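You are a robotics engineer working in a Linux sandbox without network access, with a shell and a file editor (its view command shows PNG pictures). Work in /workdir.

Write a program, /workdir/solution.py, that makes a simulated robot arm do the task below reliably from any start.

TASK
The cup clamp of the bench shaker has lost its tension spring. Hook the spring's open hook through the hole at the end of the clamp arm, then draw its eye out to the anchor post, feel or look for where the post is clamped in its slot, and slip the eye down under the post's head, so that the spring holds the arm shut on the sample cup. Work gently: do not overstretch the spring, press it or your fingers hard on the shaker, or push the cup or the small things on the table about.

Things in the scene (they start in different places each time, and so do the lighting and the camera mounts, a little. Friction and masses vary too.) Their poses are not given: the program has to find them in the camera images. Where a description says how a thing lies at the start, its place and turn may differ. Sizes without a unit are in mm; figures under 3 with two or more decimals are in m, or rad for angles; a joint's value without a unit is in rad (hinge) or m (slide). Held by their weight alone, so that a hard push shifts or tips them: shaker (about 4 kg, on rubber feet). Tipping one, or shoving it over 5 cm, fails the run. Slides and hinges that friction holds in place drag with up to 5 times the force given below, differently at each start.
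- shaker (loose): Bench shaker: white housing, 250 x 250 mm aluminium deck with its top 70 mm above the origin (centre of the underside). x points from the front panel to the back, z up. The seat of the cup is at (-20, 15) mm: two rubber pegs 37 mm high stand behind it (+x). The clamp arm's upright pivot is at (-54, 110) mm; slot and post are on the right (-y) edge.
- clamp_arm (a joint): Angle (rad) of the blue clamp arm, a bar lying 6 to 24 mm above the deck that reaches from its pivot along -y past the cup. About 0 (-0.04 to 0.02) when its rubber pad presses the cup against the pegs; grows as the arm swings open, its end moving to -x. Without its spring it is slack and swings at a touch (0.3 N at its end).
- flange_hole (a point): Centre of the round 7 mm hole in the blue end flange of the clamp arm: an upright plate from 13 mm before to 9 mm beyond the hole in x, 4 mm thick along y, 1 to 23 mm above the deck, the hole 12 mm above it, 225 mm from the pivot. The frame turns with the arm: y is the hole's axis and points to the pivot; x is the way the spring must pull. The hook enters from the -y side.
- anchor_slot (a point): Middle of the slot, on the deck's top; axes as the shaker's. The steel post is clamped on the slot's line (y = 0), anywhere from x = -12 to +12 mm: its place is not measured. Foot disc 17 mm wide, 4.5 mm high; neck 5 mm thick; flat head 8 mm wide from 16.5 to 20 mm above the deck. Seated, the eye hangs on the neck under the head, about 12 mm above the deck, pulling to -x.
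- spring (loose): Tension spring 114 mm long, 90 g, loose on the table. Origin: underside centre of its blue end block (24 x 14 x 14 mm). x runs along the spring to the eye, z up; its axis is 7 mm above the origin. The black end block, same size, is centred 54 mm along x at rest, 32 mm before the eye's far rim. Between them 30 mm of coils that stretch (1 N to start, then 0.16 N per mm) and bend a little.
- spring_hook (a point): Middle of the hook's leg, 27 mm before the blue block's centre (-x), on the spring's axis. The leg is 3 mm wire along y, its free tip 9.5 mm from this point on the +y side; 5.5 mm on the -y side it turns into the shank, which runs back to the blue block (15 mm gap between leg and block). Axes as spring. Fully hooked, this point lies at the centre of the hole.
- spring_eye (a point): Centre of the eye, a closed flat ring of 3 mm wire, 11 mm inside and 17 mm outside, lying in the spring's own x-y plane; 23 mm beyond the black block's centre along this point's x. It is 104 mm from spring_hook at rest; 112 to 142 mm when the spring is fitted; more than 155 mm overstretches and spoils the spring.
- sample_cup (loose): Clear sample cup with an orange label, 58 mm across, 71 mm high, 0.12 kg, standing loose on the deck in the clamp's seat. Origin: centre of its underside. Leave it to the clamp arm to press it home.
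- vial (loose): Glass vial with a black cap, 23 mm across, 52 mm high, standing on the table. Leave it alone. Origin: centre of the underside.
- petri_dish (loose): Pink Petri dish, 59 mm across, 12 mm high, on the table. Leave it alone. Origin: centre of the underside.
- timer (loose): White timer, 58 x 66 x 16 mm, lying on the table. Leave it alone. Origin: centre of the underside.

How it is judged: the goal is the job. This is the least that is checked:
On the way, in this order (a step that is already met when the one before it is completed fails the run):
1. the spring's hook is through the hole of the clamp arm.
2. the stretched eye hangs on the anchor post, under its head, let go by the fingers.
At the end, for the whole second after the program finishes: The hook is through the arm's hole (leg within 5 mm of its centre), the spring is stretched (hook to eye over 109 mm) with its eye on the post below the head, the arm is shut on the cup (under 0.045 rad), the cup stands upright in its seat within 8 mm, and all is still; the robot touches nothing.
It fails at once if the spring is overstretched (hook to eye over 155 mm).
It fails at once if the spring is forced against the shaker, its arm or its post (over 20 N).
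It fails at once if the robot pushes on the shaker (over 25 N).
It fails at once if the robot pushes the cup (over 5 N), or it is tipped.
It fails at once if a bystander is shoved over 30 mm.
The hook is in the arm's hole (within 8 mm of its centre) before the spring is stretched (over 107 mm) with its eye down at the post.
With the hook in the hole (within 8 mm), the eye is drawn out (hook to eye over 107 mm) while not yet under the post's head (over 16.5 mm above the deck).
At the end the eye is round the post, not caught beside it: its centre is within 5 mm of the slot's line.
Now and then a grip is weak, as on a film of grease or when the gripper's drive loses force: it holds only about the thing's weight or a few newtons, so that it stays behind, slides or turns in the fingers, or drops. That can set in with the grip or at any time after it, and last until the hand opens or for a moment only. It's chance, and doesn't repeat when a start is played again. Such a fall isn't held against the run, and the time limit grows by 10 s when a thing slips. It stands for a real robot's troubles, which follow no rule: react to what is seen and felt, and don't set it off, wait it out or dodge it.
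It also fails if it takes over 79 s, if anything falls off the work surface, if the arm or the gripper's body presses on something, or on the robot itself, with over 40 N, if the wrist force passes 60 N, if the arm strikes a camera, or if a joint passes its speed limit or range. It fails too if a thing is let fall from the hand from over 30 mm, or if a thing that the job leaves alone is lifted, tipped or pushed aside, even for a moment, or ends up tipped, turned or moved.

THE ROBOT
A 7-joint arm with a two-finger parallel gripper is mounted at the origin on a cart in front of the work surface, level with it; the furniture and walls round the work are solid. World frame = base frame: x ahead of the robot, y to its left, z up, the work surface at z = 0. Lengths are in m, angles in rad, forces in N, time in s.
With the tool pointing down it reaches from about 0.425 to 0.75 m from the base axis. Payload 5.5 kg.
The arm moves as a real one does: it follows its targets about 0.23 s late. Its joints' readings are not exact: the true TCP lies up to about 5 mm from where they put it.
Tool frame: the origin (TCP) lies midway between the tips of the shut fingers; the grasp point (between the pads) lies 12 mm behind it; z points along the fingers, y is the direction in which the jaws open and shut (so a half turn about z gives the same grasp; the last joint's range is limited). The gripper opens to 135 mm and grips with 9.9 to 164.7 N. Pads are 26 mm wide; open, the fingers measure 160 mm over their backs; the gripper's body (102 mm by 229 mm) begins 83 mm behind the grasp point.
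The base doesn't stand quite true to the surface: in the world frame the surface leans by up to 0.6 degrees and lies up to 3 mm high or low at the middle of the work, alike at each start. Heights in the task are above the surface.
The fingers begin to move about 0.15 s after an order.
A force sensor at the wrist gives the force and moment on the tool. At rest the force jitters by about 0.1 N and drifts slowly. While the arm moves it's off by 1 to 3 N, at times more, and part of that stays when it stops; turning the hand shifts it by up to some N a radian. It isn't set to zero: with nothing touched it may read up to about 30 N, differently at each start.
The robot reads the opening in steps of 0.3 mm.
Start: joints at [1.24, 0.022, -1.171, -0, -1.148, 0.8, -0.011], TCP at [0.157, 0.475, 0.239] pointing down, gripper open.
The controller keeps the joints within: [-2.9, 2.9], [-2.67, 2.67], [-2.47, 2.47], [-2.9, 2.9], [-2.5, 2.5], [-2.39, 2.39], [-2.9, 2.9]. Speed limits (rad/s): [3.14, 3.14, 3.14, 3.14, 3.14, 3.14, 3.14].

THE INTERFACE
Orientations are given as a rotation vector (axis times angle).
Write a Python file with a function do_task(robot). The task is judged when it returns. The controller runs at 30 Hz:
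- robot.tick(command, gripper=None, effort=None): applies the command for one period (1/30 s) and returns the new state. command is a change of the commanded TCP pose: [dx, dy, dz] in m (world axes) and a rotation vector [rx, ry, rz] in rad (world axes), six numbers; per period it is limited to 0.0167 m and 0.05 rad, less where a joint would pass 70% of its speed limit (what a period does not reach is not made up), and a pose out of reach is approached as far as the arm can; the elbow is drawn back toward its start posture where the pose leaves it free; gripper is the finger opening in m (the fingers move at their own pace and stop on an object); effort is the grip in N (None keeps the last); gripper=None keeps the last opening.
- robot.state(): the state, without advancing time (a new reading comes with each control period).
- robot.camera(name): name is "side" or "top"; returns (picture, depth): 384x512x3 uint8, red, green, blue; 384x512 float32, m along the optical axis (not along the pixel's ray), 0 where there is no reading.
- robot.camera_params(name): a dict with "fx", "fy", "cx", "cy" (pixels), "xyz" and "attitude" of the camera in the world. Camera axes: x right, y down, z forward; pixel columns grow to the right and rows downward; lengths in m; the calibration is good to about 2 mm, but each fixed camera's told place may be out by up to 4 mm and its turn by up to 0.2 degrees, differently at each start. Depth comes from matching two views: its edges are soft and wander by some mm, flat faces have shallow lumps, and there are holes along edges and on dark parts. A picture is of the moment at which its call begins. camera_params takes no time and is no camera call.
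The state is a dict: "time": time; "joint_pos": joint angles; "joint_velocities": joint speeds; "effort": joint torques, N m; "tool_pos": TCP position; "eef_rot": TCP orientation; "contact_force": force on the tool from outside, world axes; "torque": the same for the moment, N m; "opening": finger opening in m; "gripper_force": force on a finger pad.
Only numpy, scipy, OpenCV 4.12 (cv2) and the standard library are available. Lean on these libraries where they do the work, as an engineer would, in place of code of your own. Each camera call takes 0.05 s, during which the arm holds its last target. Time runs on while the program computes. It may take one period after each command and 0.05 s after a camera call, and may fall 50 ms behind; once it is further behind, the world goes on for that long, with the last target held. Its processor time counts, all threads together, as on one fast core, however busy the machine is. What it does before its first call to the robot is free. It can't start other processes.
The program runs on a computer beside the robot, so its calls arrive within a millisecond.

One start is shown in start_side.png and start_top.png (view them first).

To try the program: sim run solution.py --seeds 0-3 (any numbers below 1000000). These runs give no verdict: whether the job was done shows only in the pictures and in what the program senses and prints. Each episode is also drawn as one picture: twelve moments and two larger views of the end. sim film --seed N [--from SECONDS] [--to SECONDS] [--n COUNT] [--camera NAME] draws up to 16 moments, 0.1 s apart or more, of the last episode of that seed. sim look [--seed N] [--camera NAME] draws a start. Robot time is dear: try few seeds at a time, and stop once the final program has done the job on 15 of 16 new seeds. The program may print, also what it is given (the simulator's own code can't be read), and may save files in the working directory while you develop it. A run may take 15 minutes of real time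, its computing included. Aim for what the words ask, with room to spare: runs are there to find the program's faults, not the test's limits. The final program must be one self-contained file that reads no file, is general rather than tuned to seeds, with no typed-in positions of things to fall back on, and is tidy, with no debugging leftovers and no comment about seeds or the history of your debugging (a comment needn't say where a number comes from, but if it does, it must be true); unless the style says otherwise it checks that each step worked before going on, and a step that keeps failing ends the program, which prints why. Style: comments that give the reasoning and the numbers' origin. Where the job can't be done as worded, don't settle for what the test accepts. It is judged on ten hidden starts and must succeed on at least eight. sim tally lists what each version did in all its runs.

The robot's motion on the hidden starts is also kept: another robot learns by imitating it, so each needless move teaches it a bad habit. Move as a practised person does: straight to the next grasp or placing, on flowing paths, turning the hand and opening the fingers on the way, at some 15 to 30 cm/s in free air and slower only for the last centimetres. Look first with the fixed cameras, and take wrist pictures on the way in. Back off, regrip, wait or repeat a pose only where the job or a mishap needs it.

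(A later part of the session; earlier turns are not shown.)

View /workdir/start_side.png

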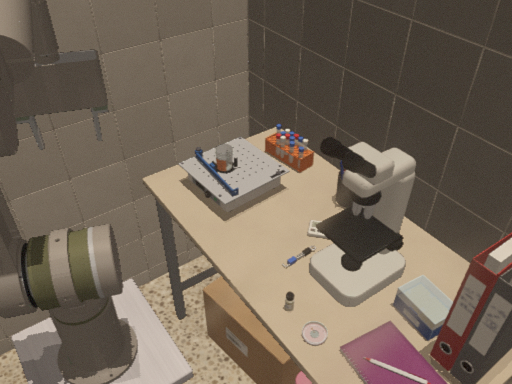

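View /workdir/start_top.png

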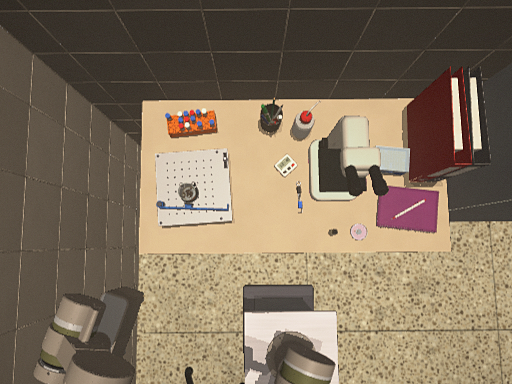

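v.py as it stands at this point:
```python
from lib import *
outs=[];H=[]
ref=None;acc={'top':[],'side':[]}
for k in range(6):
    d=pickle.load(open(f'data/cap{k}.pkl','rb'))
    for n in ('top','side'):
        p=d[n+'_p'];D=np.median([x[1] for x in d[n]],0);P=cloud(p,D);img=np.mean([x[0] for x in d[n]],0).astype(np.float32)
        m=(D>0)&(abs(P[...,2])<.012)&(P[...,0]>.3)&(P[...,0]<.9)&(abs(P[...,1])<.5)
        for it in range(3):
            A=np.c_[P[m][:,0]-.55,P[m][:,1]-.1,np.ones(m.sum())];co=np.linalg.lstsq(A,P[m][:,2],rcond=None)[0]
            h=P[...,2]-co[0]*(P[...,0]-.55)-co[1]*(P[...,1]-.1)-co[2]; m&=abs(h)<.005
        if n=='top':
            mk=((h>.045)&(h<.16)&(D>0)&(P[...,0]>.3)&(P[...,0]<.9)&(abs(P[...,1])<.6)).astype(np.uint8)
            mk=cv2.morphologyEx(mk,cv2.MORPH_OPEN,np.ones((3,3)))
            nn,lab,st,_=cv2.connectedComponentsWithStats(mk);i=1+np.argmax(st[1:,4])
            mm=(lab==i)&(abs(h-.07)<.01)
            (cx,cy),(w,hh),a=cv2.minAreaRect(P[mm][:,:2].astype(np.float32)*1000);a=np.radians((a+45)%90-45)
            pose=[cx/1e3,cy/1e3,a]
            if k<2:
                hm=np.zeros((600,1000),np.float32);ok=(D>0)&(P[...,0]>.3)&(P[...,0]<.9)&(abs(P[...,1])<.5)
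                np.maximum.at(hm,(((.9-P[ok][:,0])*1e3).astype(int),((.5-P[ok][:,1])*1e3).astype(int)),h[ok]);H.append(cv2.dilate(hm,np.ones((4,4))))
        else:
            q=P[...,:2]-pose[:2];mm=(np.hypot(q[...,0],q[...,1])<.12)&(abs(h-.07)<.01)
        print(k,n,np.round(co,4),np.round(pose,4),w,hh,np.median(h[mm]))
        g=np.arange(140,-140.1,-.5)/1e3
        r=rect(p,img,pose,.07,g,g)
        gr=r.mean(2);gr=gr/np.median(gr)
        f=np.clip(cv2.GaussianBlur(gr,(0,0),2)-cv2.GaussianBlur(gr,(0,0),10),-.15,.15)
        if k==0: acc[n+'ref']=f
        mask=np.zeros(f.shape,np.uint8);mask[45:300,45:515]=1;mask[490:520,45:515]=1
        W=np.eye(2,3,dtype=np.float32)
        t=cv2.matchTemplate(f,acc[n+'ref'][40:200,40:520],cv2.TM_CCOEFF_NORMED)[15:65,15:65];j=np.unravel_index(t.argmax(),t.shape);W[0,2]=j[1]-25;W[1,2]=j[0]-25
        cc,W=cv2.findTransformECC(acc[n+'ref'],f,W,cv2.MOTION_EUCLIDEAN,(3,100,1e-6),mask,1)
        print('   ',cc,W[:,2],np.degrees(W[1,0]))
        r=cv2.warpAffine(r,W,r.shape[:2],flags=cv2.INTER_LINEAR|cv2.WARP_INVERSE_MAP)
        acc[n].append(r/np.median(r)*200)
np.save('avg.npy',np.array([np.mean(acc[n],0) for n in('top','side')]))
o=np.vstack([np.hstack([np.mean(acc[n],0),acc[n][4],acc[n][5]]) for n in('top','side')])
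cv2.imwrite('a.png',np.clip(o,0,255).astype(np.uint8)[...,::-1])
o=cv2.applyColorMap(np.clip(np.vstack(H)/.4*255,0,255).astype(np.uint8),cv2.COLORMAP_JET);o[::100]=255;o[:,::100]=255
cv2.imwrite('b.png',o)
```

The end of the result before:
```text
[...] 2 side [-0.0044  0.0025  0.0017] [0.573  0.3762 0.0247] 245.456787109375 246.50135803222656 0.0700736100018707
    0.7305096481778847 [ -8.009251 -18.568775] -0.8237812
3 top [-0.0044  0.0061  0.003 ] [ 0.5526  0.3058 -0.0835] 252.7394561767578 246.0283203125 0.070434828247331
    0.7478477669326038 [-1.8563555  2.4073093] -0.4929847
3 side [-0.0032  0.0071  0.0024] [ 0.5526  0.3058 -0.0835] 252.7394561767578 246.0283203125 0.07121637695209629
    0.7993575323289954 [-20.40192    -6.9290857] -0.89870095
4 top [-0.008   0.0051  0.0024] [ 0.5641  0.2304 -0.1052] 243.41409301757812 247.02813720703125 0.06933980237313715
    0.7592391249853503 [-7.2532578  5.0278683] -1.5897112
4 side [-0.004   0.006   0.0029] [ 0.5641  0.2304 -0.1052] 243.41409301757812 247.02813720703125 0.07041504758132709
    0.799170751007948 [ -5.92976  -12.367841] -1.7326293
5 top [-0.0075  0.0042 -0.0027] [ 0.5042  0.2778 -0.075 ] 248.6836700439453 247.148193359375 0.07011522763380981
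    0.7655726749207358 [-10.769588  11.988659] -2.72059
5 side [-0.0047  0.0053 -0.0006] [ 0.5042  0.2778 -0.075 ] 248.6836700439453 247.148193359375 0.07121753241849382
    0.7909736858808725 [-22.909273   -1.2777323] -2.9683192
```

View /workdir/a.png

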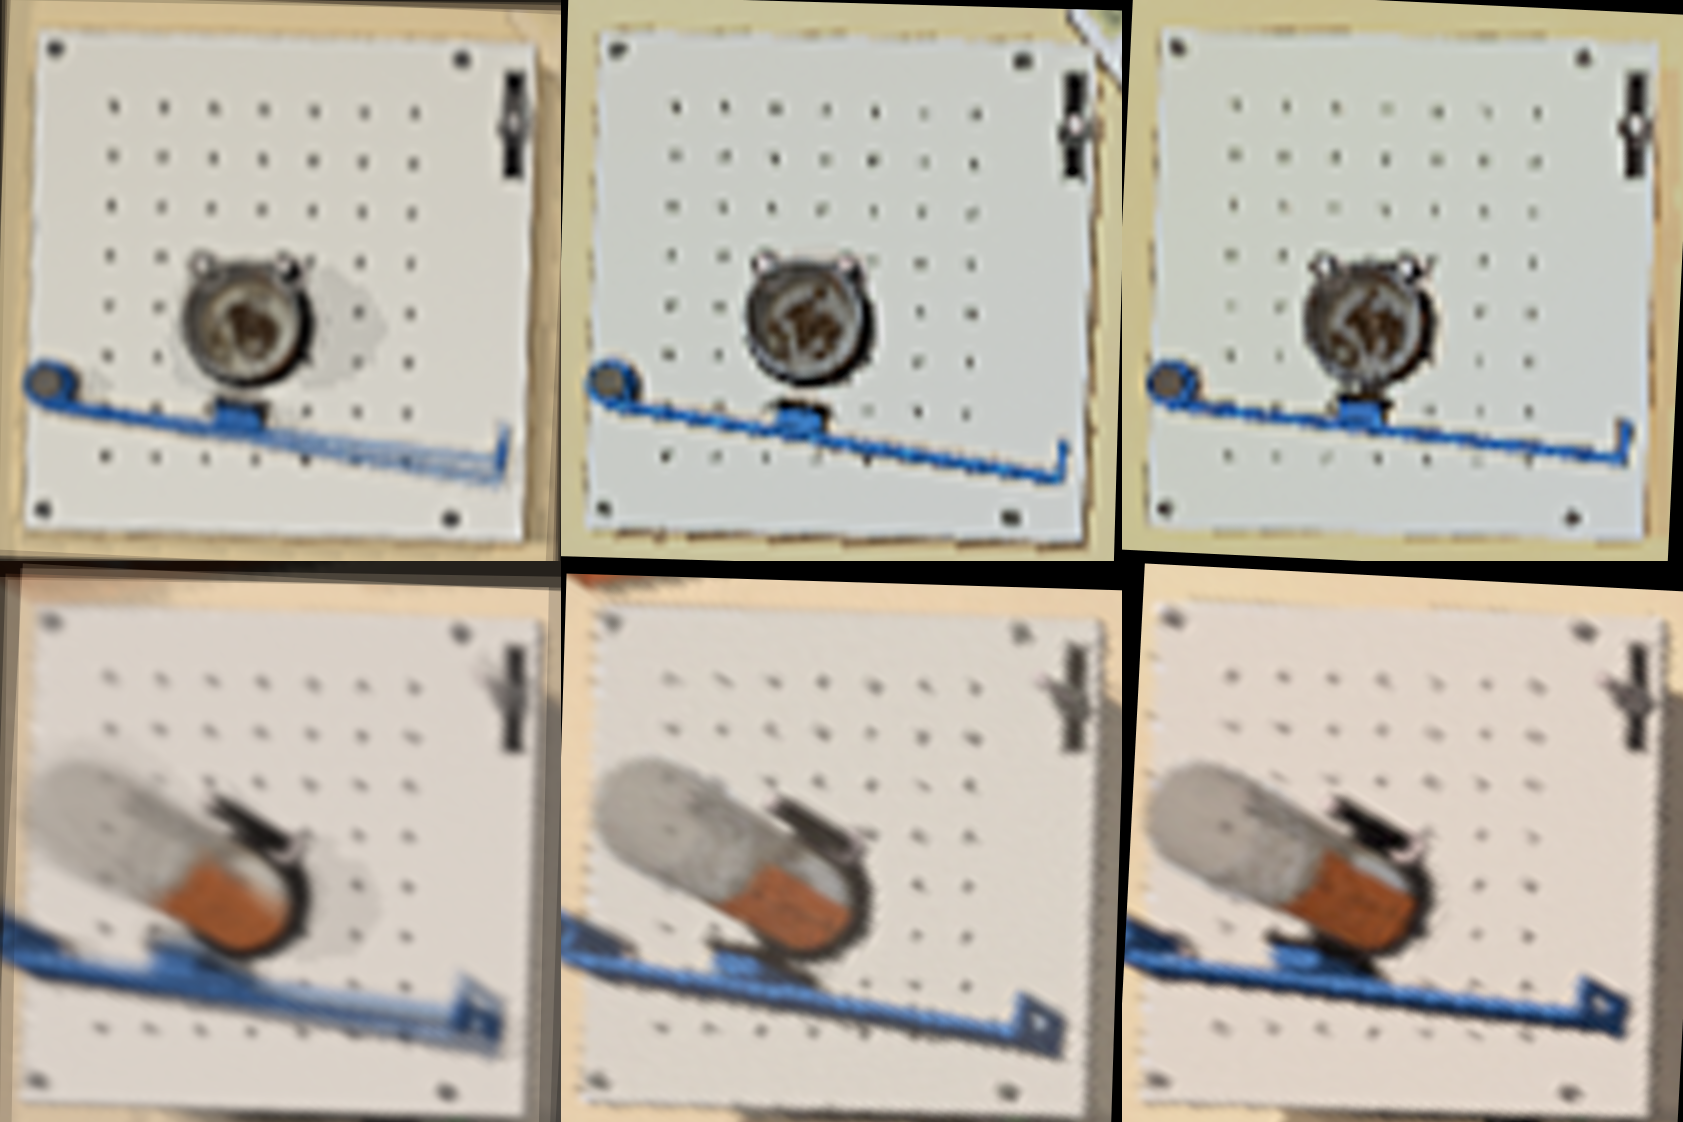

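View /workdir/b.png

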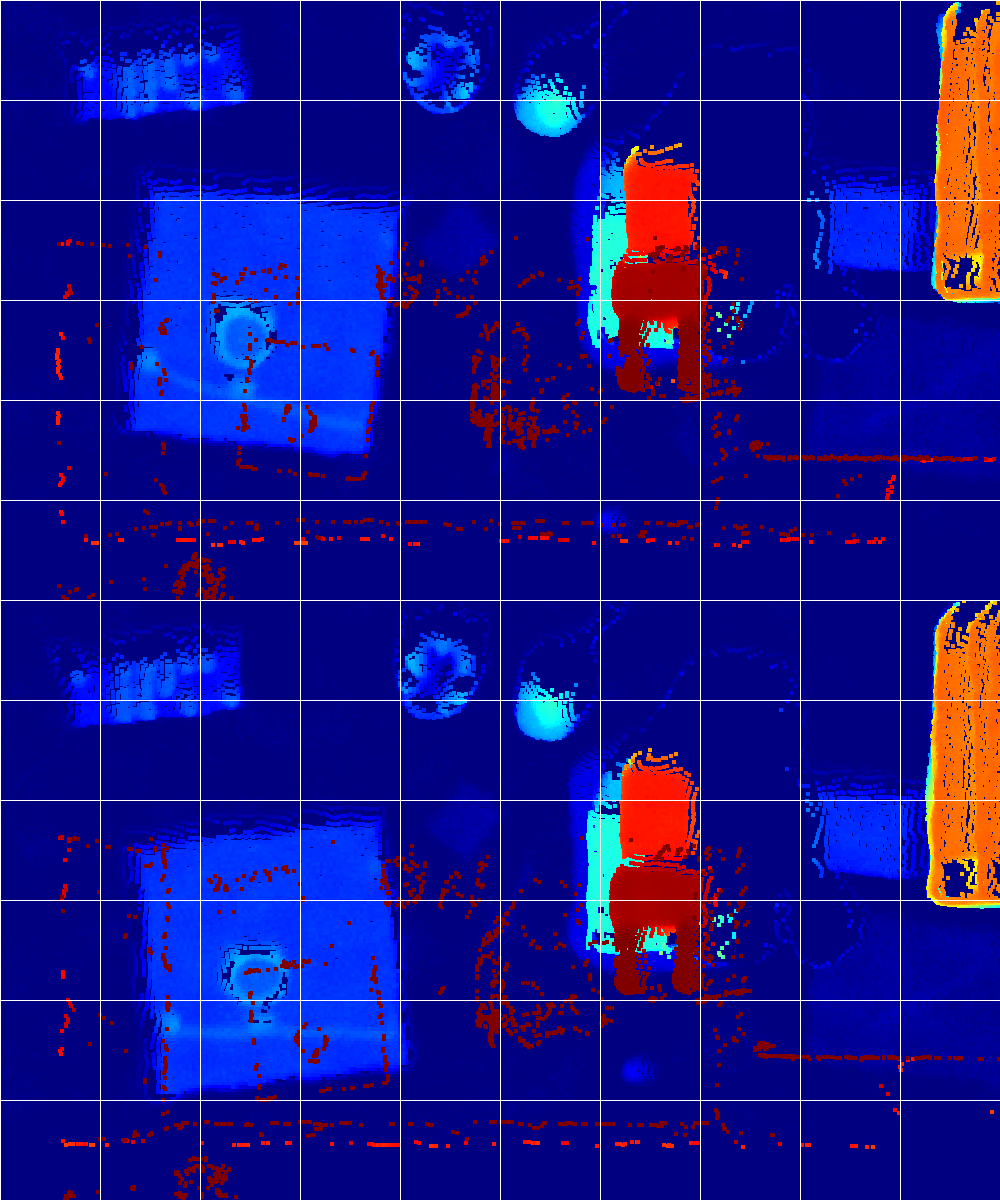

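```bash
cd /workdir; cat > per.py <<'E'
import cv2, numpy as np
from scipy import ndimage, optimize
from scipy.spatial.transform import Rotation

MM=1e-3
DECK_H=70*MM
GRID=np.array([(x,y) for x in np.arange(-87.5,88,25) for y in np.arange(-65,86,25)])*MM
GRID=GRID[(GRID[:,0]>20*MM)|((GRID[:,0]>-45*MM)&(GRID[:,1]<-50*MM))]
SCREWS=np.array([(115,115),(115,-88),(-115,115),(-115,-88)])*MM
def rz(a):
    c,s=np.cos(a),np.sin(a); return np.array([[c,-s,0],[s,c,0],[0,0,1.]])
class View:
    def __init__(s,p,shots):
        s.f=np.array([p['fx'],p['fy']]);s.c=np.array([p['cx'],p['cy']]);s.pos=np.array(p['xyz']);s.rot=Rotation.from_rotvec(p['attitude']).as_matrix()
        s.rgb=np.mean([x[0] for x in shots],0,dtype=np.float32);s.depth=shots[0][1]
        s.grey=s.rgb.mean(2)
    def project(s,P):
        q=(P-s.pos)@s.rot; return q[...,:2]/q[...,2:]*s.f+s.c
    def rays(s,uv):
        return np.concatenate([(uv-s.c)/s.f,np.ones_like(uv[...,:1])],-1)@s.rot.T
    def at_height(s,uv,z):
        r=s.rays(np.asarray(uv,float)); return s.pos+r*((z-s.pos[2])/r[...,2])[...,None]
    def cloud(s):
        v,u=np.nonzero(s.depth>0); return s.pos+s.rays(np.c_[u,v].astype(float))*s.depth[v,u,None]
    def sample(s,img,P):
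        uv=s.project(P); return ndimage.map_coordinates(img,[uv[...,1],uv[...,0]],order=1,mode='nearest')
def table_plane(P):
    P=P[(abs(P[:,2])<.015)&(P[:,0]>.3)&(P[:,0]<.9)&(abs(P[:,1])<.5)]
    for tol in (.008,.005,.005):
        A=np.c_[P[:,:2],np.ones(len(P))];co=np.linalg.lstsq(A,P[:,2],rcond=None)[0];P=P[abs(A@co-P[:,2])<tol]
    return co
def coarse(P,co):
    h=P[:,2]-P[:,:2]@co[:2]-co[2]
    Q=P[(abs(h-DECK_H)<.012)&(P[:,0]>.3)&(P[:,0]<.9)&(abs(P[:,1])<.7),:2]
    ij=((Q-Q.min(0))/.006).astype(int);occ=np.zeros(ij.max(0)+1,np.uint8);occ[ij[:,0],ij[:,1]]=1
    occ=cv2.morphologyEx(cv2.morphologyEx(occ,cv2.MORPH_CLOSE,np.ones((2,2))),cv2.MORPH_OPEN,np.ones((3,3)))
    n,lab,st,_=cv2.connectedComponentsWithStats(occ);i=1+np.argmax(st[1:,4])
    (cx,cy),wh,a=cv2.minAreaRect((Q[lab[ij[:,0],ij[:,1]]==i]/MM).astype(np.float32))
    return np.array([cx*MM,cy*MM,np.radians((a+45)%90-45)])
def on_deck(pose,co,pts):
    pts=np.asarray(pts);xy=pts[...,:2]@rz(pose[2])[:2,:2].T+pose[:2]
    z=xy@co[:2]+co[2]+DECK_H+(pts[...,2] if pts.shape[-1]==3 else 0)
    return np.concatenate([xy,z[...,None]],-1)
def fine(v,co,pose):
    bg=cv2.morphologyEx(v.grey,cv2.MORPH_CLOSE,np.ones((5,5)));dark=1-v.grey/np.maximum(bg,1)
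    soft=cv2.GaussianBlur(np.minimum(dark,.5),(0,0),.9)
    M=np.vstack([GRID,SCREWS]);w=np.r_[np.ones(len(GRID)),[2]*4]
    g=np.arange(-20,21,2)*MM;sh=np.stack(np.meshgrid(g,g,[0]),-1).reshape(-1,1,3)
    best=(-1,)
    for da in np.radians(np.arange(-5,5.1,1)):
        sc=v.sample(soft,on_deck(pose+[0,0,da],co,M)+sh)@w;i=sc.argmax()
        if sc[i]>best[0]: best=(sc[i],pose+[*sh[i,0,:2],da])
    pose=best[1]
    off=np.stack(np.meshgrid(range(-2,3),range(-2,3)),-1).reshape(-1,2)
    for _ in range(2):
        uv=v.project(on_deck(pose,co,M));px=np.rint(uv).astype(int)[:,None]+off
        W=np.maximum(dark[px[...,1],px[...,0]]-.03,0)*(np.linalg.norm(px-uv[:,None],axis=2)<2.4)
        ok=W.sum(1)>.08;c=(W[...,None]*px).sum(1)[ok]/W.sum(1)[ok,None]
        r=optimize.least_squares(lambda q:(v.project(on_deck(q,co,M[ok]))-c).ravel(),pose,loss='soft_l1',f_scale=.3,x_scale=[.001,.001,.01]);pose=r.x
    return pose,M,ok,c,r.fun
E
cat > v.py <<'E'
from per import *
import pickle,time
res={'top':[],'side':[]};acc={'top':[],'side':[]}
for k in range(6):
    d=pickle.load(open(f'data/cap{k}.pkl','rb'))
    for n in('top','side'):
        t=time.time()
        v=View(d[n+'_p'],d[n][:2]);P=v.cloud();co=table_plane(P)
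        if n=='top':p0=coarse(P,co)
        p,M,ok,c,f=fine(v,co,p0);p0=p
        print(k,n,p.round(4),ok.sum(),f.std().round(2),round(time.time()-t,2))
        W=on_deck(p,co,M[ok]);e=np.full((len(M),2),np.nan);e[ok]=((v.at_height(c,W[:,2])-W)@rz(p[2]))[:,:2]/MM;res[n].append(e)
        g=np.arange(140,-140.1,-.25)*MM;X,Y=np.meshgrid(g,g,indexing='ij');uv=v.project(on_deck(p,co,np.stack([X,Y],-1))).astype(np.float32)
        r=cv2.remap(v.rgb,uv[...,0],uv[...,1],cv2.INTER_CUBIC);acc[n].append(r/np.median(r)*200)
print(np.c_[M/MM,np.nanmean(res['top'],0),np.nanmean(res['side'],0)].round(1))
A=np.mean(acc['top'],0)
def edge(prof,g):
    dd=abs(np.gradient(prof));i=dd.argmax();s=slice(max(i-12,0),i+13);return (dd[s]*g[s]).sum()/dd[s].sum()/MM
for n in acc:
  A=np.mean(acc[n],0)
  b=A[...,2]-A[...,0]
  print(n,'x edges',edge(b[:120,300:800].mean(1),g[:120]),edge(b[-120:,300:800].mean(1),g[-120:]),'y edges',edge(b[300:700,:120].mean(0),g[:120]),edge(b[300:700,-120:].mean(0),g[-120:]))
  G=A.mean(2);s=G[:,1010:1030].mean(1);print(' slot ends',edge(s[95:135],g[95:135]),edge(s[310:380],g[310:380]))
  s=np.r_[G[135:150],G[300:325]].mean(0)[985:1055];s=np.maximum(180-s,0);print(' slot y',(s*g[985:1055]).sum()/s.sum())
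o=np.hstack([np.mean(acc[n],0) for n in acc]);cv2.imwrite('a.png',np.clip(o,0,255).astype(np.uint8)[...,::-1])
E
python3 v.py
```

```text
0 top [ 0.5799  0.2371 -0.1182] 28 0.09 0.09
0 side [ 0.5786  0.2449 -0.1184] 28 0.18 0.06
1 top [0.5416 0.2304 0.1075] 28 0.09 0.07
1 side [0.5467 0.224  0.107 ] 28 0.24 0.06
2 top [0.572  0.3765 0.0215] 28 0.1 0.06
2 side [0.5732 0.3766 0.0195] 28 0.25 0.06
3 top [ 0.5497  0.3052 -0.0987] 28 0.07 0.07
3 side [ 0.5493  0.3121 -0.096 ] 28 0.21 0.07
4 top [ 0.5627  0.2302 -0.1039] 28 0.13 0.07
4 side [ 0.5636  0.227  -0.1006] 28 0.16 0.07
5 top [ 0.5032  0.277  -0.0537] 28 0.1 0.07
5 side [ 0.5046  0.2828 -0.0516] 28 0.18 0.07
[[-3.75e+01 -6.50e+01  4.00e-01  0.00e+00 -1.00e-01 -2.00e-01]
 [-1.25e+01 -6.50e+01 -2.00e-01 -3.00e-01 -3.00e-01 -4.00e-01]
 [ 1.25e+01 -6.50e+01 -1.00e-01 -0.00e+00 -1.00e-01 -1.00e-01]
 [ 3.75e+01 -6.50e+01 -1.00e-01  2.00e-01  3.00e-01 -1.00e-01]
 [ 3.75e+01 -4.00e+01  0.00e+00  0.00e+00  1.00e-01 -2.00e-01]
 [ 3.75e+01 -1.50e+01  0.00e+00 -3.00e-01 -2.00e-01 -1.00e-01]
 [ 3.75e+01  1.00e+01 -1.00e-01 -1.00e-01 -0.00e+00  1.00e-01]
 [ 3.75e+01  3.50e+01  0.00e+00  2.00e-01 -2.50e+00 -1.20e+00]
 [ 3.75e+01  6.00e+01  1.00e-01 -0.00e+00 -6.00e-01  1.00e+00]
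 [ 3.75e+01  8.50e+01  0.00e+00  1.00e-01 -9.00e-01 -6.00e-01]
 [ 6.25e+01 -6.50e+01 -3.00e-01 -1.00e-01 -0.00e+00 -4.00e-01]
 [ 6.25e+01 -4.00e+01  0.00e+00  2.00e-01 -2.00e-01 -3.00e-01]
 [ 6.25e+01 -1.50e+01  1.00e-01 -1.00e-01  1.00e-01 -1.00e-01]
 [ 6.25e+01  1.00e+01  0.00e+00 -0.00e+00  2.00e-01  1.00e-01]
 [ 6.25e+01  3.50e+01  0.00e+00 -2.00e-01  2.00e-01  4.00e-01]
 [ 6.25e+01  6.00e+01  1.00e-01  1.00e-01  4.00e-01  5.00e-01]
 [ 6.25e+01  8.50e+01  1.00e-01 -2.00e-01 -1.00e-01  1.00e-01]
 [ 8.75e+01 -6.50e+01  1.00e-01 -2.00e-01 -2.00e-01 -4.00e-01]
 [ 8.75e+01 -4.00e+01 -3.00e-01  1.00e-01 -1.00e-01  0.00e+00]
 [ 8.75e+01 -1.50e+01 -2.00e-01  0.00e+00  1.00e-01 -1.00e-01]
 [ 8.75e+01  1.00e+01  0.00e+00  0.00e+00  3.00e-01 -1.00e-01]
 [ 8.75e+01  3.50e+01 -0.00e+00 -0.00e+00  4.00e-01  0.00e+00]
 [ 8.75e+01  6.00e+01 -0.00e+00  0.00e+00  2.00e-01  2.00e-01]
 [ 8.75e+01  8.50e+01 -1.00e-01  1.00e-01  7.00e-01  9.00e-01]
 [ 1.15e+02  1.15e+02  1.00e-01  1.00e-01  5.00e-01  1.30e+00]
 [ 1.15e+02 -8.80e+01 -1.00e-01  1.00e-01  0.00e+00  1.00e-01]
 [-1.15e+02  1.15e+02 -1.00e-01  2.00e-01  1.00e-01  7.00e-01]
 [-1.15e+02 -8.80e+01  3.00e-01 -1.00e-01 -2.00e-01 -2.00e-01]]
top x edges 124.94370401720842 -125.4275688010789 y edges 124.87462594942885 -124.94783290358455
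 slot ends 109.12003111312818 56.78097931420355
 slot y -0.11461448560018908
side x edges 124.22096122134666 -131.3363265855287 y edges 124.53315160652049 -130.88013770897348
 slot ends 109.72299924647254 56.30102777493833
 slot y -0.11551971006734213
```

```bash
cd /workdir; cat > v.py <<'E'
from per import *
import pickle,time
acc={'top':[],'side':[]};posts=[];spr=[]
for k in range(6):
    d=pickle.load(open(f'data/cap{k}.pkl','rb'));row=[];sr=[]
    for n in('top','side'):
        v=View(d[n+'_p'],d[n][:4]);P=v.cloud();co=table_plane(P)
        if n=='top':p0=coarse(P,co)
        p,M,ok,c,f=fine(v,co,p0);p0=p
        blue=np.maximum((v.rgb[...,2]-v.rgb[...,0])/(v.rgb[...,2]+v.rgb[...,0]+20),0)
        lin=v.rgb[...,2]-v.rgb[...,0]
        ys=np.r_[np.arange(-100,-15,2),np.arange(45,85,2)]*MM;xs=np.arange(-115,-55,.5)*MM
        X,Y=np.meshgrid(xs,ys);W=on_deck(p,co,np.stack([X,Y,X*0+.015],-1))
        b=v.sample(lin,W);b=b-np.median(b);b=np.maximum(b-.15*b.max(),0);cx=(b*X).sum(1)/b.sum(1)
        a,c0=np.polyfit(ys-.110,cx+.054,1);ang=np.arctan(a)
        print(k,n,'ang',round(ang,4),'off',round(c0*np.cos(ang)/MM,2),'res',np.std(cx+.054-a*(ys-.11)-c0)/MM)
        if n=='top':A=ang
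        # flange view
        if n=='top':
            X,Y=np.meshgrid(np.arange(30,-30,-.125)*MM,np.arange(-195,-255,-.125)*MM,indexing='ij');L=np.stack([X,Y,X*0+.020],-1)
        else:
            Z,X=np.meshgrid(np.arange(42,-18,-.125)*MM,np.arange(-30,30,.125)*MM,indexing='ij');L=np.stack([X,X*0-.225,Z],-1)
        L=L@rz(-A).T+[-.054,.11,0]
        uv=v.project(on_deck(p,co,L)).astype(np.float32);r=cv2.remap(v.rgb,uv[...,0],uv[...,1],cv2.INTER_CUBIC);acc[n].append(r/np.median(r)*180)
        X,Y=np.meshgrid(np.arange(118,48,-.25)*MM,np.arange(-85,-135,-.25)*MM,indexing='ij')
        uv=v.project(on_deck(p,co,np.stack([X,Y,X*0+.002],-1))).astype(np.float32);row.append(cv2.remap(v.rgb,uv[...,0],uv[...,1],cv2.INTER_CUBIC))
    posts.append(np.vstack(row))
o=np.hstack([np.mean(acc[n],0) for n in acc]);o[240]=255;o[:,240]=255;o[:,720]=255;o[::80,::4]=0;o[::4,::80]=0
o=np.vstack([np.pad(o,((0,0),(0,240),(0,0))),np.hstack(posts)])
cv2.imwrite('a.png',np.clip(o,0,255).astype(np.uint8)[...,::-1])
E
python3 v.py
```

View /workdir/a.png

```text
0 top ang 0.1567 off -9.89 res 0.13917829493073106
0 side ang 0.1556 off -9.67 res 0.41924529853767295
1 top ang 0.1175 off -9.9 res 0.139224681908712
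1 side ang 0.1172 off -8.93 res 0.27256898365239
2 top ang 0.1 off -9.1 res 0.21446881416091026
2 side ang 0.0986 off -8.14 res 0.34141178364080504
3 top ang 0.1392 off -9.55 res 0.21417497895710813
3 side ang 0.1426 off -8.91 res 0.6555828843123864
4 top ang 0.1398 off -9.3 res 0.15025537837608416
4 side ang 0.1384 off -8.17 res 0.2696671758288368
5 top ang 0.0955 off -9.78 res 0.21213964155853673
5 side ang 0.0963 off -9.31 res 0.33339625186009647
```

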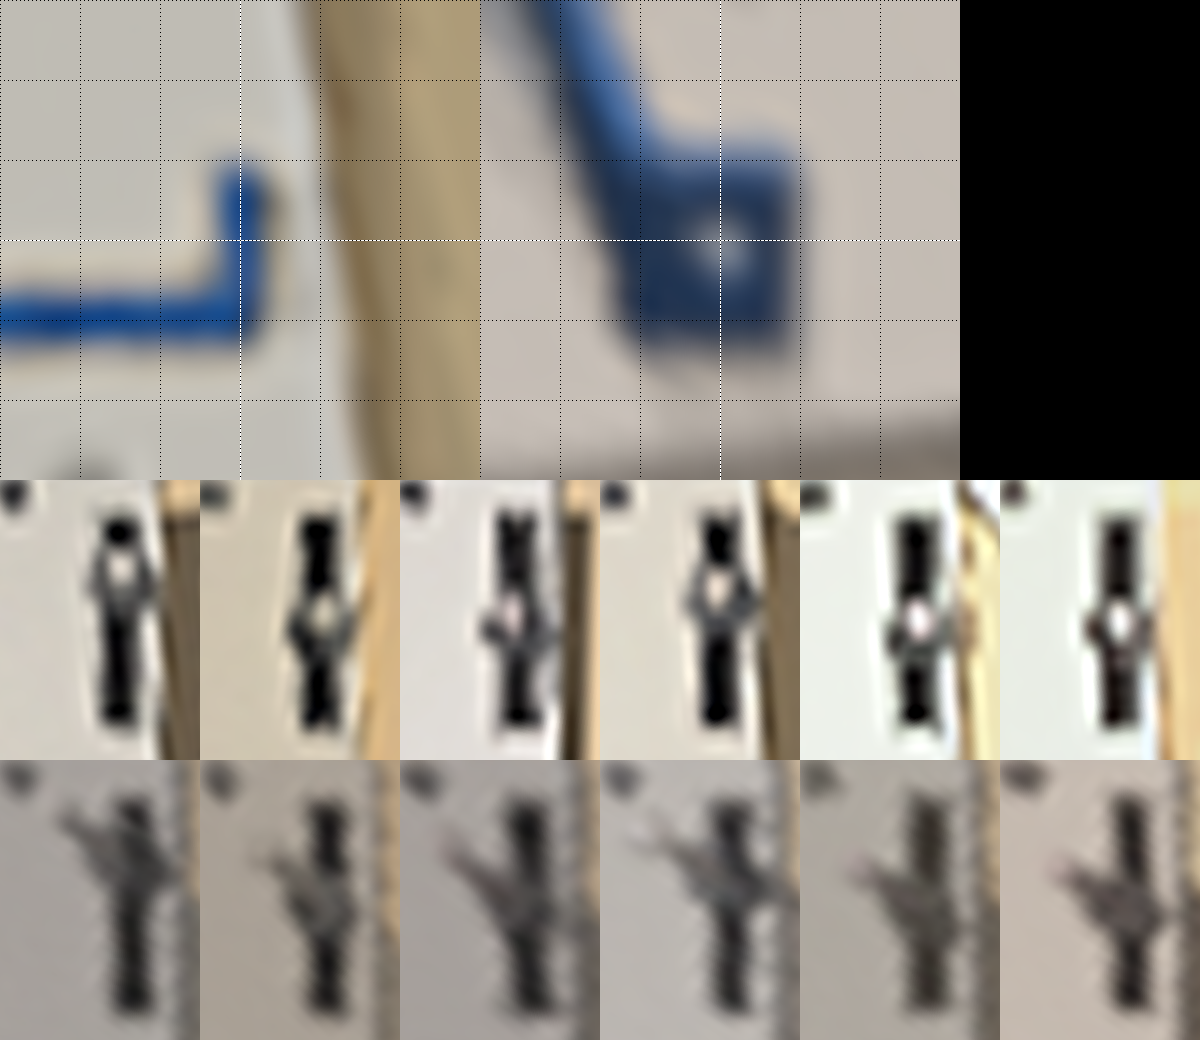

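```bash
cd /workdir; cat >> per.py <<'E'
PIVOT=np.array([-.054,.110,0])
def arm_angle(v,co,p):
    lin=v.rgb[...,2]-v.rgb[...,0]
    ys=np.r_[np.arange(-100,-15,2)]*MM;xs=np.arange(-115,-55,.5)*MM
    X,Y=np.meshgrid(xs,ys);W=on_deck(p,co,np.stack([X,Y,X*0+.015],-1))
    b=v.sample(lin,W);b=b-np.median(b);b=np.maximum(b-.15*b.max(),0);cx=(b*X).sum(1)/b.sum(1)
    dx=cx-PIVOT[0];dy=PIVOT[1]-ys
    return np.median(np.arctan2(-dx,dy)-np.arcsin(.010/np.hypot(dx,dy)))
def find_spring(v,co,p):
    blue=(v.rgb[...,2]-v.rgb[...,0])/(v.rgb[...,2]+v.rgb[...,0]+20)
    n,lab,st,cen=cv2.connectedComponentsWithStats((blue>.25).astype(np.uint8))
    best=None
    for i in range(1,n):
        if not 12<st[i,4]<70: continue
        B=v.at_height(cen[i],co[2]+.55*co[0]+.011)
        if not(.3<B[0]<.8 and abs(B[1])<.4):continue
        a=np.radians(np.arange(0,360,1.));d=np.stack([np.cos(a),np.sin(a),0*a],-1);nn=np.stack([-np.sin(a),np.cos(a),0*a],-1)
        f=lambda x,y:v.sample(v.grey,B+d*x*MM+nn*y*MM)
        ins=np.mean([f(x,y) for x in(46,54,62) for y in(-5,0,5)],0);out=np.min([f(54,-14),f(54,14)],0)
        sc=(out-ins)/(out+ins+20);j=sc.argmax()
        print('cand',B,st[i,4],sc[j])
        if best is None or sc[j]>best[0]:best=(sc[j],B,(a[j]+np.pi)%(2*np.pi)-np.pi)
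    return best[1:]
E
cat > mot.py <<'E'
import pickle,os
DT=1/30
def hand(yaw,pitch=0):
    return Rotation.from_euler('z',yaw)*Rotation.from_euler('y',np.pi+pitch)
class Arm:
    def __init__(s,r):
        s.r=r;s.s=r.state();s.pos=s.s['tool_pos'].copy();s.rot=Rotation.from_rotvec(s.s['eef_rot']);s.log=[];s.tag=''
    def step(s,pos=None,rot=None,**k):
        pos=s.pos if pos is None else pos;rot=s.rot if rot is None else rot
        s.s=s.r.tick(np.r_[pos-s.pos,(rot*s.rot.inv()).as_rotvec()],**k);s.pos=np.array(pos);s.rot=rot
        s.log.append(dict(s.s,cmd=s.pos.copy(),tag=s.tag))
    def wait(s,t,**k):
        for _ in range(round(t*30)):s.step(**k)
    def move(s,legs,rot=None,**k):
        p0=s.pos.copy();r0=s.rot;t0=0;seg=[];prev=p0
        for p,T,ov in legs:
            t0-=ov;seg.append((np.array(p)-prev,t0,T));t0+=T;prev=np.array(p)
        end=max(a+b for _,a,b in seg);e=lambda u:(lambda u:u*u*(3-2*u))(np.clip(u,0,1))
        rv=np.zeros(3) if rot is None else (rot*r0.inv()).as_rotvec()
        for i in range(1,int(np.ceil(end*30))+1):
            t=i*DT;s.step(p0+sum(d*e((t-a)/T) for d,a,T in seg),Rotation.from_rotvec(rv*e(t/(.8*end)))*r0,**k)
    def force(s,n=6):
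        s.wait(n/30);return np.mean([l['contact_force'] for l in s.log[-n:]],0)
    def probe(s,d,speed,dist,thr):
        f0=s.force(4);d=np.array(d,float)
        for i in range(int(dist/speed*30)):
            s.step(s.pos+d*speed*DT)
            if -(s.s['contact_force']-f0)@d>thr:return s.s['tool_pos'].copy()
E
cat > e1.py <<'E'
def do_task(robot):
    vs={}
    for n in('top','side'):
        v=View(robot.camera_params(n),[robot.camera(n)]);P=v.cloud();co=table_plane(P)
        if n=='top':p0=coarse(P,co)
        p0=fine(v,co,p0)[0];vs[n]=(v,co,p0)
    v,co,p=vs['top'];A=arm_angle(v,co,p);B,yaw=find_spring(v,co,p);print(p,A,B,yaw,robot.state()['time'])
    a=Arm(robot);pics=[]
    def snap(t):pics.append((t,a.s,{n:robot.camera(n) for n in('top','side')}))
    G=B+rz(yaw)@[.052,0,0];G[2]=G[:2]@co[:2]+co[2]
    try:
        a.tag='go';a.move([([.47,.36,.24],1.6,0),([G[0],G[1],.2],1.6,.9),(G+[0,0,.012],1.3,.5)],hand(yaw),gripper=.04,effort=40)
        a.wait(.5);snap('pre')
        a.tag='table';c=a.probe([0,0,-1],.01,.022,3);print('table',c,G)
        a.move([(c+[0,0,.002],.3,0)]);a.tag='grip';a.wait(1,gripper=0);print(a.s['opening'],a.s['gripper_force']);snap('grip')
        a.tag='lift';a.move([(a.pos+[0,0,.02],.5,0)]);a.wait(.6);snap('lift')
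        H=on_deck(p,co,np.array([0,-.225,0])@rz(-A).T+PIVOT);y2=p[2]
        T=H+rz(y2)@[.079,-.022,.02]
        a.tag='carry';a.move([(a.pos+[0,0,.09],.8,0),(T,1.3,.3)],hand(y2));a.wait(1);snap('hook')
        a.tag='over';a.move([(T+rz(y2)@[.025,.022,0],.6,0)]);a.wait(.6);snap('over')
        a.tag='deck';c=a.probe([0,0,-1],.01,.03,3);print('deck',c,H);a.wait(.5);snap('deck')
        a.tag='up';a.move([(c+[0,0,.005],.4,0)]);a.wait(.6);snap('up')
        a.tag='tilt';a.move([(a.pos+[0,0,.02],.6,0)],Rotation.from_rotvec(rz(y2)@[-.35,0,0])*hand(y2));a.wait(.6);snap('roll')
        a.move([(a.pos,1,0)],hand(y2,.35));a.wait(.6);snap('pitch')
    finally:
        pickle.dump((a.log,pics,vs['top'][1:],vs['side'][1:],{n:robot.camera_params(n) for n in vs}),open('/workdir/data/e1.pkl','wb'))
E
cat per.py mot.py e1.py > x.py; sim run x.py --seeds 3; ls pics
```

```text
seed 3: stopped at 2.43 s: the arm or the gripper's body pressed on something with over 40 N (gripper body/arm wrist3 on microscope_c2) (2.43 s)
  peaks (forces smoothed over 0.04 s; joint_speed as a share of its limit): {'wrist_N': 55.56, 'joint_speed': 0.29}
  printed:
    cand [ 0.50448016 -0.0266439   0.01741713] 25 0.5150608
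    [0.57197578 0.37654139 0.02149715] 0.09496585624929228 [ 0.50448016 -0.0266439   0.01741713] -0.15707963267949054 0.1
seed 3 drawn, picture: /workdir/pics/film_7_3.png
1 run
film_7_3.png
look_1.png
```

View /workdir/pics/film_7_3.png

```bash
cd /workdir; cat > v.py <<'E'
from per import *
import pickle,time
ims=[]
for k in range(6):
    d=pickle.load(open(f'data/cap{k}.pkl','rb'));hm=np.zeros((400,400),np.float32)
    for n in('top','side'):
        v=View(d[n+'_p'],d[n][:4]);P=v.cloud();co=table_plane(P)
        if n=='top':
            p0=coarse(P,co);B,yaw=find_spring(v,co,p0);print(k,B,yaw,p0)
        Q=P[(P[:,0]>.4)&(P[:,0]<.8)&(abs(P[:,1]+.1)<.2)&(P[:,2]>.02)]
        if n=='top':
            for z0 in (.03,.08,.12,.16,.2,.25,.3,.35):
                q=Q[(Q[:,2]>z0)&(Q[:,1]<0)&(Q[:,0]<.74)&(Q[:,0]>.45)];print('   ',z0,np.percentile(q[:,1],99.5).round(3),np.percentile(q[:,0],[.5,99.5]).round(3))
            print(q[:,2].max())
        if k==2:
            im=np.zeros((500,1200,3),np.uint8)
            for q in Q:
                c=(255,255,0) if n=='top' else (0,200,255)
                im[int(499-q[2]*1e3),int((.1-q[1])*1e3)]=c;im[int(499-q[2]*1e3),400+int((q[0]-.4)*1e3)]=c;im[int((.8-q[0])*1e3),800+int((.1-q[1])*1e3)]=c
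            ims.append(im)
o=np.maximum(*ims);o=cv2.dilate(o,np.ones((2,2)));o[::50,::3]=120;o[::3,::50]=120;cv2.imwrite('a.png',o)
E
python3 v.py
```

View /workdir/a.png

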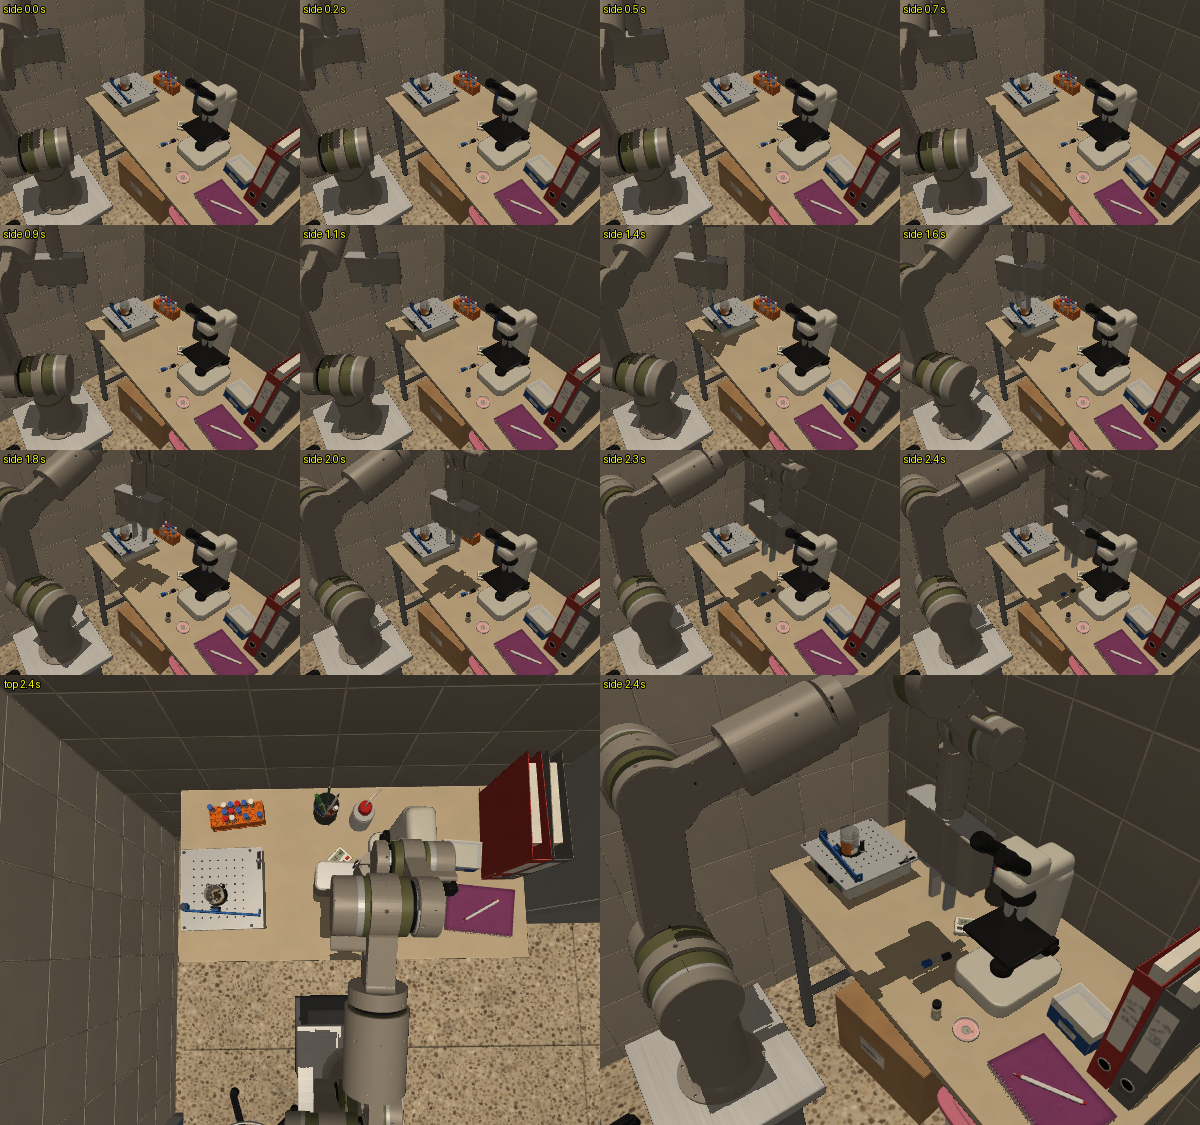

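```text
cand [ 0.62855398 -0.39252239  0.01066485] 13 0.019222246
cand [0.43892381 0.00207112 0.01066485] 20 0.627571
0 [0.43892381 0.00207112 0.01066485] 0.03490658503988664 [ 0.58347986  0.24091266 -0.1228162 ]
    0.03 -0.08 [0.512 0.736]
    0.08 -0.091 [0.512 0.736]
    0.12 -0.091 [0.512 0.736]
    0.16 -0.097 [0.511 0.736]
    0.2 -0.114 [0.511 0.736]
    0.25 -0.114 [0.511 0.736]
    0.3 -0.114 [0.51  0.736]
    0.35 -0.114 [0.51  0.649]
0.44326210105892205
cand [0.56848613 0.00139462 0.00896041] 25 0.5576299
1 [0.56848613 0.00139462 0.00896041] -0.4188790204786379 [0.54469171 0.23150829 0.09871381]
    0.03 -0.077 [0.511 0.736]
    0.08 -0.088 [0.511 0.736]
    0.12 -0.088 [0.511 0.735]
    0.16 -0.093 [0.51  0.736]
    0.2 -0.112 [0.51  0.736]
    0.25 -0.112 [0.51  0.735]
    0.3 -0.112 [0.51  0.733]
    0.35 -0.111 [0.509 0.642]
0.43986824260647106
cand [ 0.50448115 -0.02664536  0.01740397] 25 0.5136672
2 [ 0.50448115 -0.02664536  0.01740397] -0.15707963267949054 [0.57332019 0.37805399 0.02001478]
    0.03 -0.08 [0.511 0.736]
    0.08 -0.092 [0.511 0.735]
    0.12 -0.092 [0.511 0.735]
    0.16 -0.093 [0.511 0.734]
    0.2 -0.118 [0.51  0.735]
    0.25 -0.117 [0.51  0.735]
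    0.3 -0.117 [0.51  0.734]
    0.35 -0.117 [0.51  0.713]
0.4474640277826124
cand [0.52476126 0.03238124 0.0135996 ] 24 0.6157101
3 [0.52476126 0.03238124 0.0135996 ] -0.10471975511966036 [ 0.55350171  0.30776752 -0.11147673]
    0.03 -0.079 [0.513 0.737]
    0.08 -0.092 [0.513 0.737]
    0.12 -0.092 [0.513 0.736]
    0.16 -0.094 [0.513 0.736]
    0.2 -0.116 [0.513 0.737]
    0.25 -0.116 [0.513 0.736]
    0.3 -0.116 [0.513 0.735]
    0.35 -0.116 [0.512 0.65 ]
0.4435045262988292
cand [0.55387742 0.02150234 0.01329921] 26 0.5469928
4 [0.55387742 0.02150234 0.01329921] 0.22689280275926293 [ 0.56557959  0.23197784 -0.10875391]
    0.03 -0.078 [0.508 0.734]
    0.08 -0.09 [0.507 0.734]
    0.12 -0.09 [0.507 0.733]
    0.16 -0.094 [0.507 0.733]
    0.2 -0.114 [0.506 0.733]
    0.25 -0.114 [0.506 0.733]
    0.3 -0.114 [0.506 0.731]
    0.35 -0.114 [0.506 0.64 ]
0.4405026499408292
cand [ 0.48948781 -0.01725161  0.00801009] 23 0.5124993
5 [ 0.48948781 -0.01725161  0.00801009] 0.4014257279586957 [ 0.50474655  0.28117432 -0.06245672]
    0.03 -0.078 [0.51  0.735]
    0.08 -0.089 [0.51  0.734]
    0.12 -0.089 [0.51  0.734]
    0.16 -0.109 [0.509 0.734]
    0.2 -0.116 [0.509 0.734]
    0.25 -0.116 [0.509 0.732]
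    0.3 -0.116 [0.509 0.731]
    0.35 -0.116 [0.509 0.642]
0.43874373004484446
```

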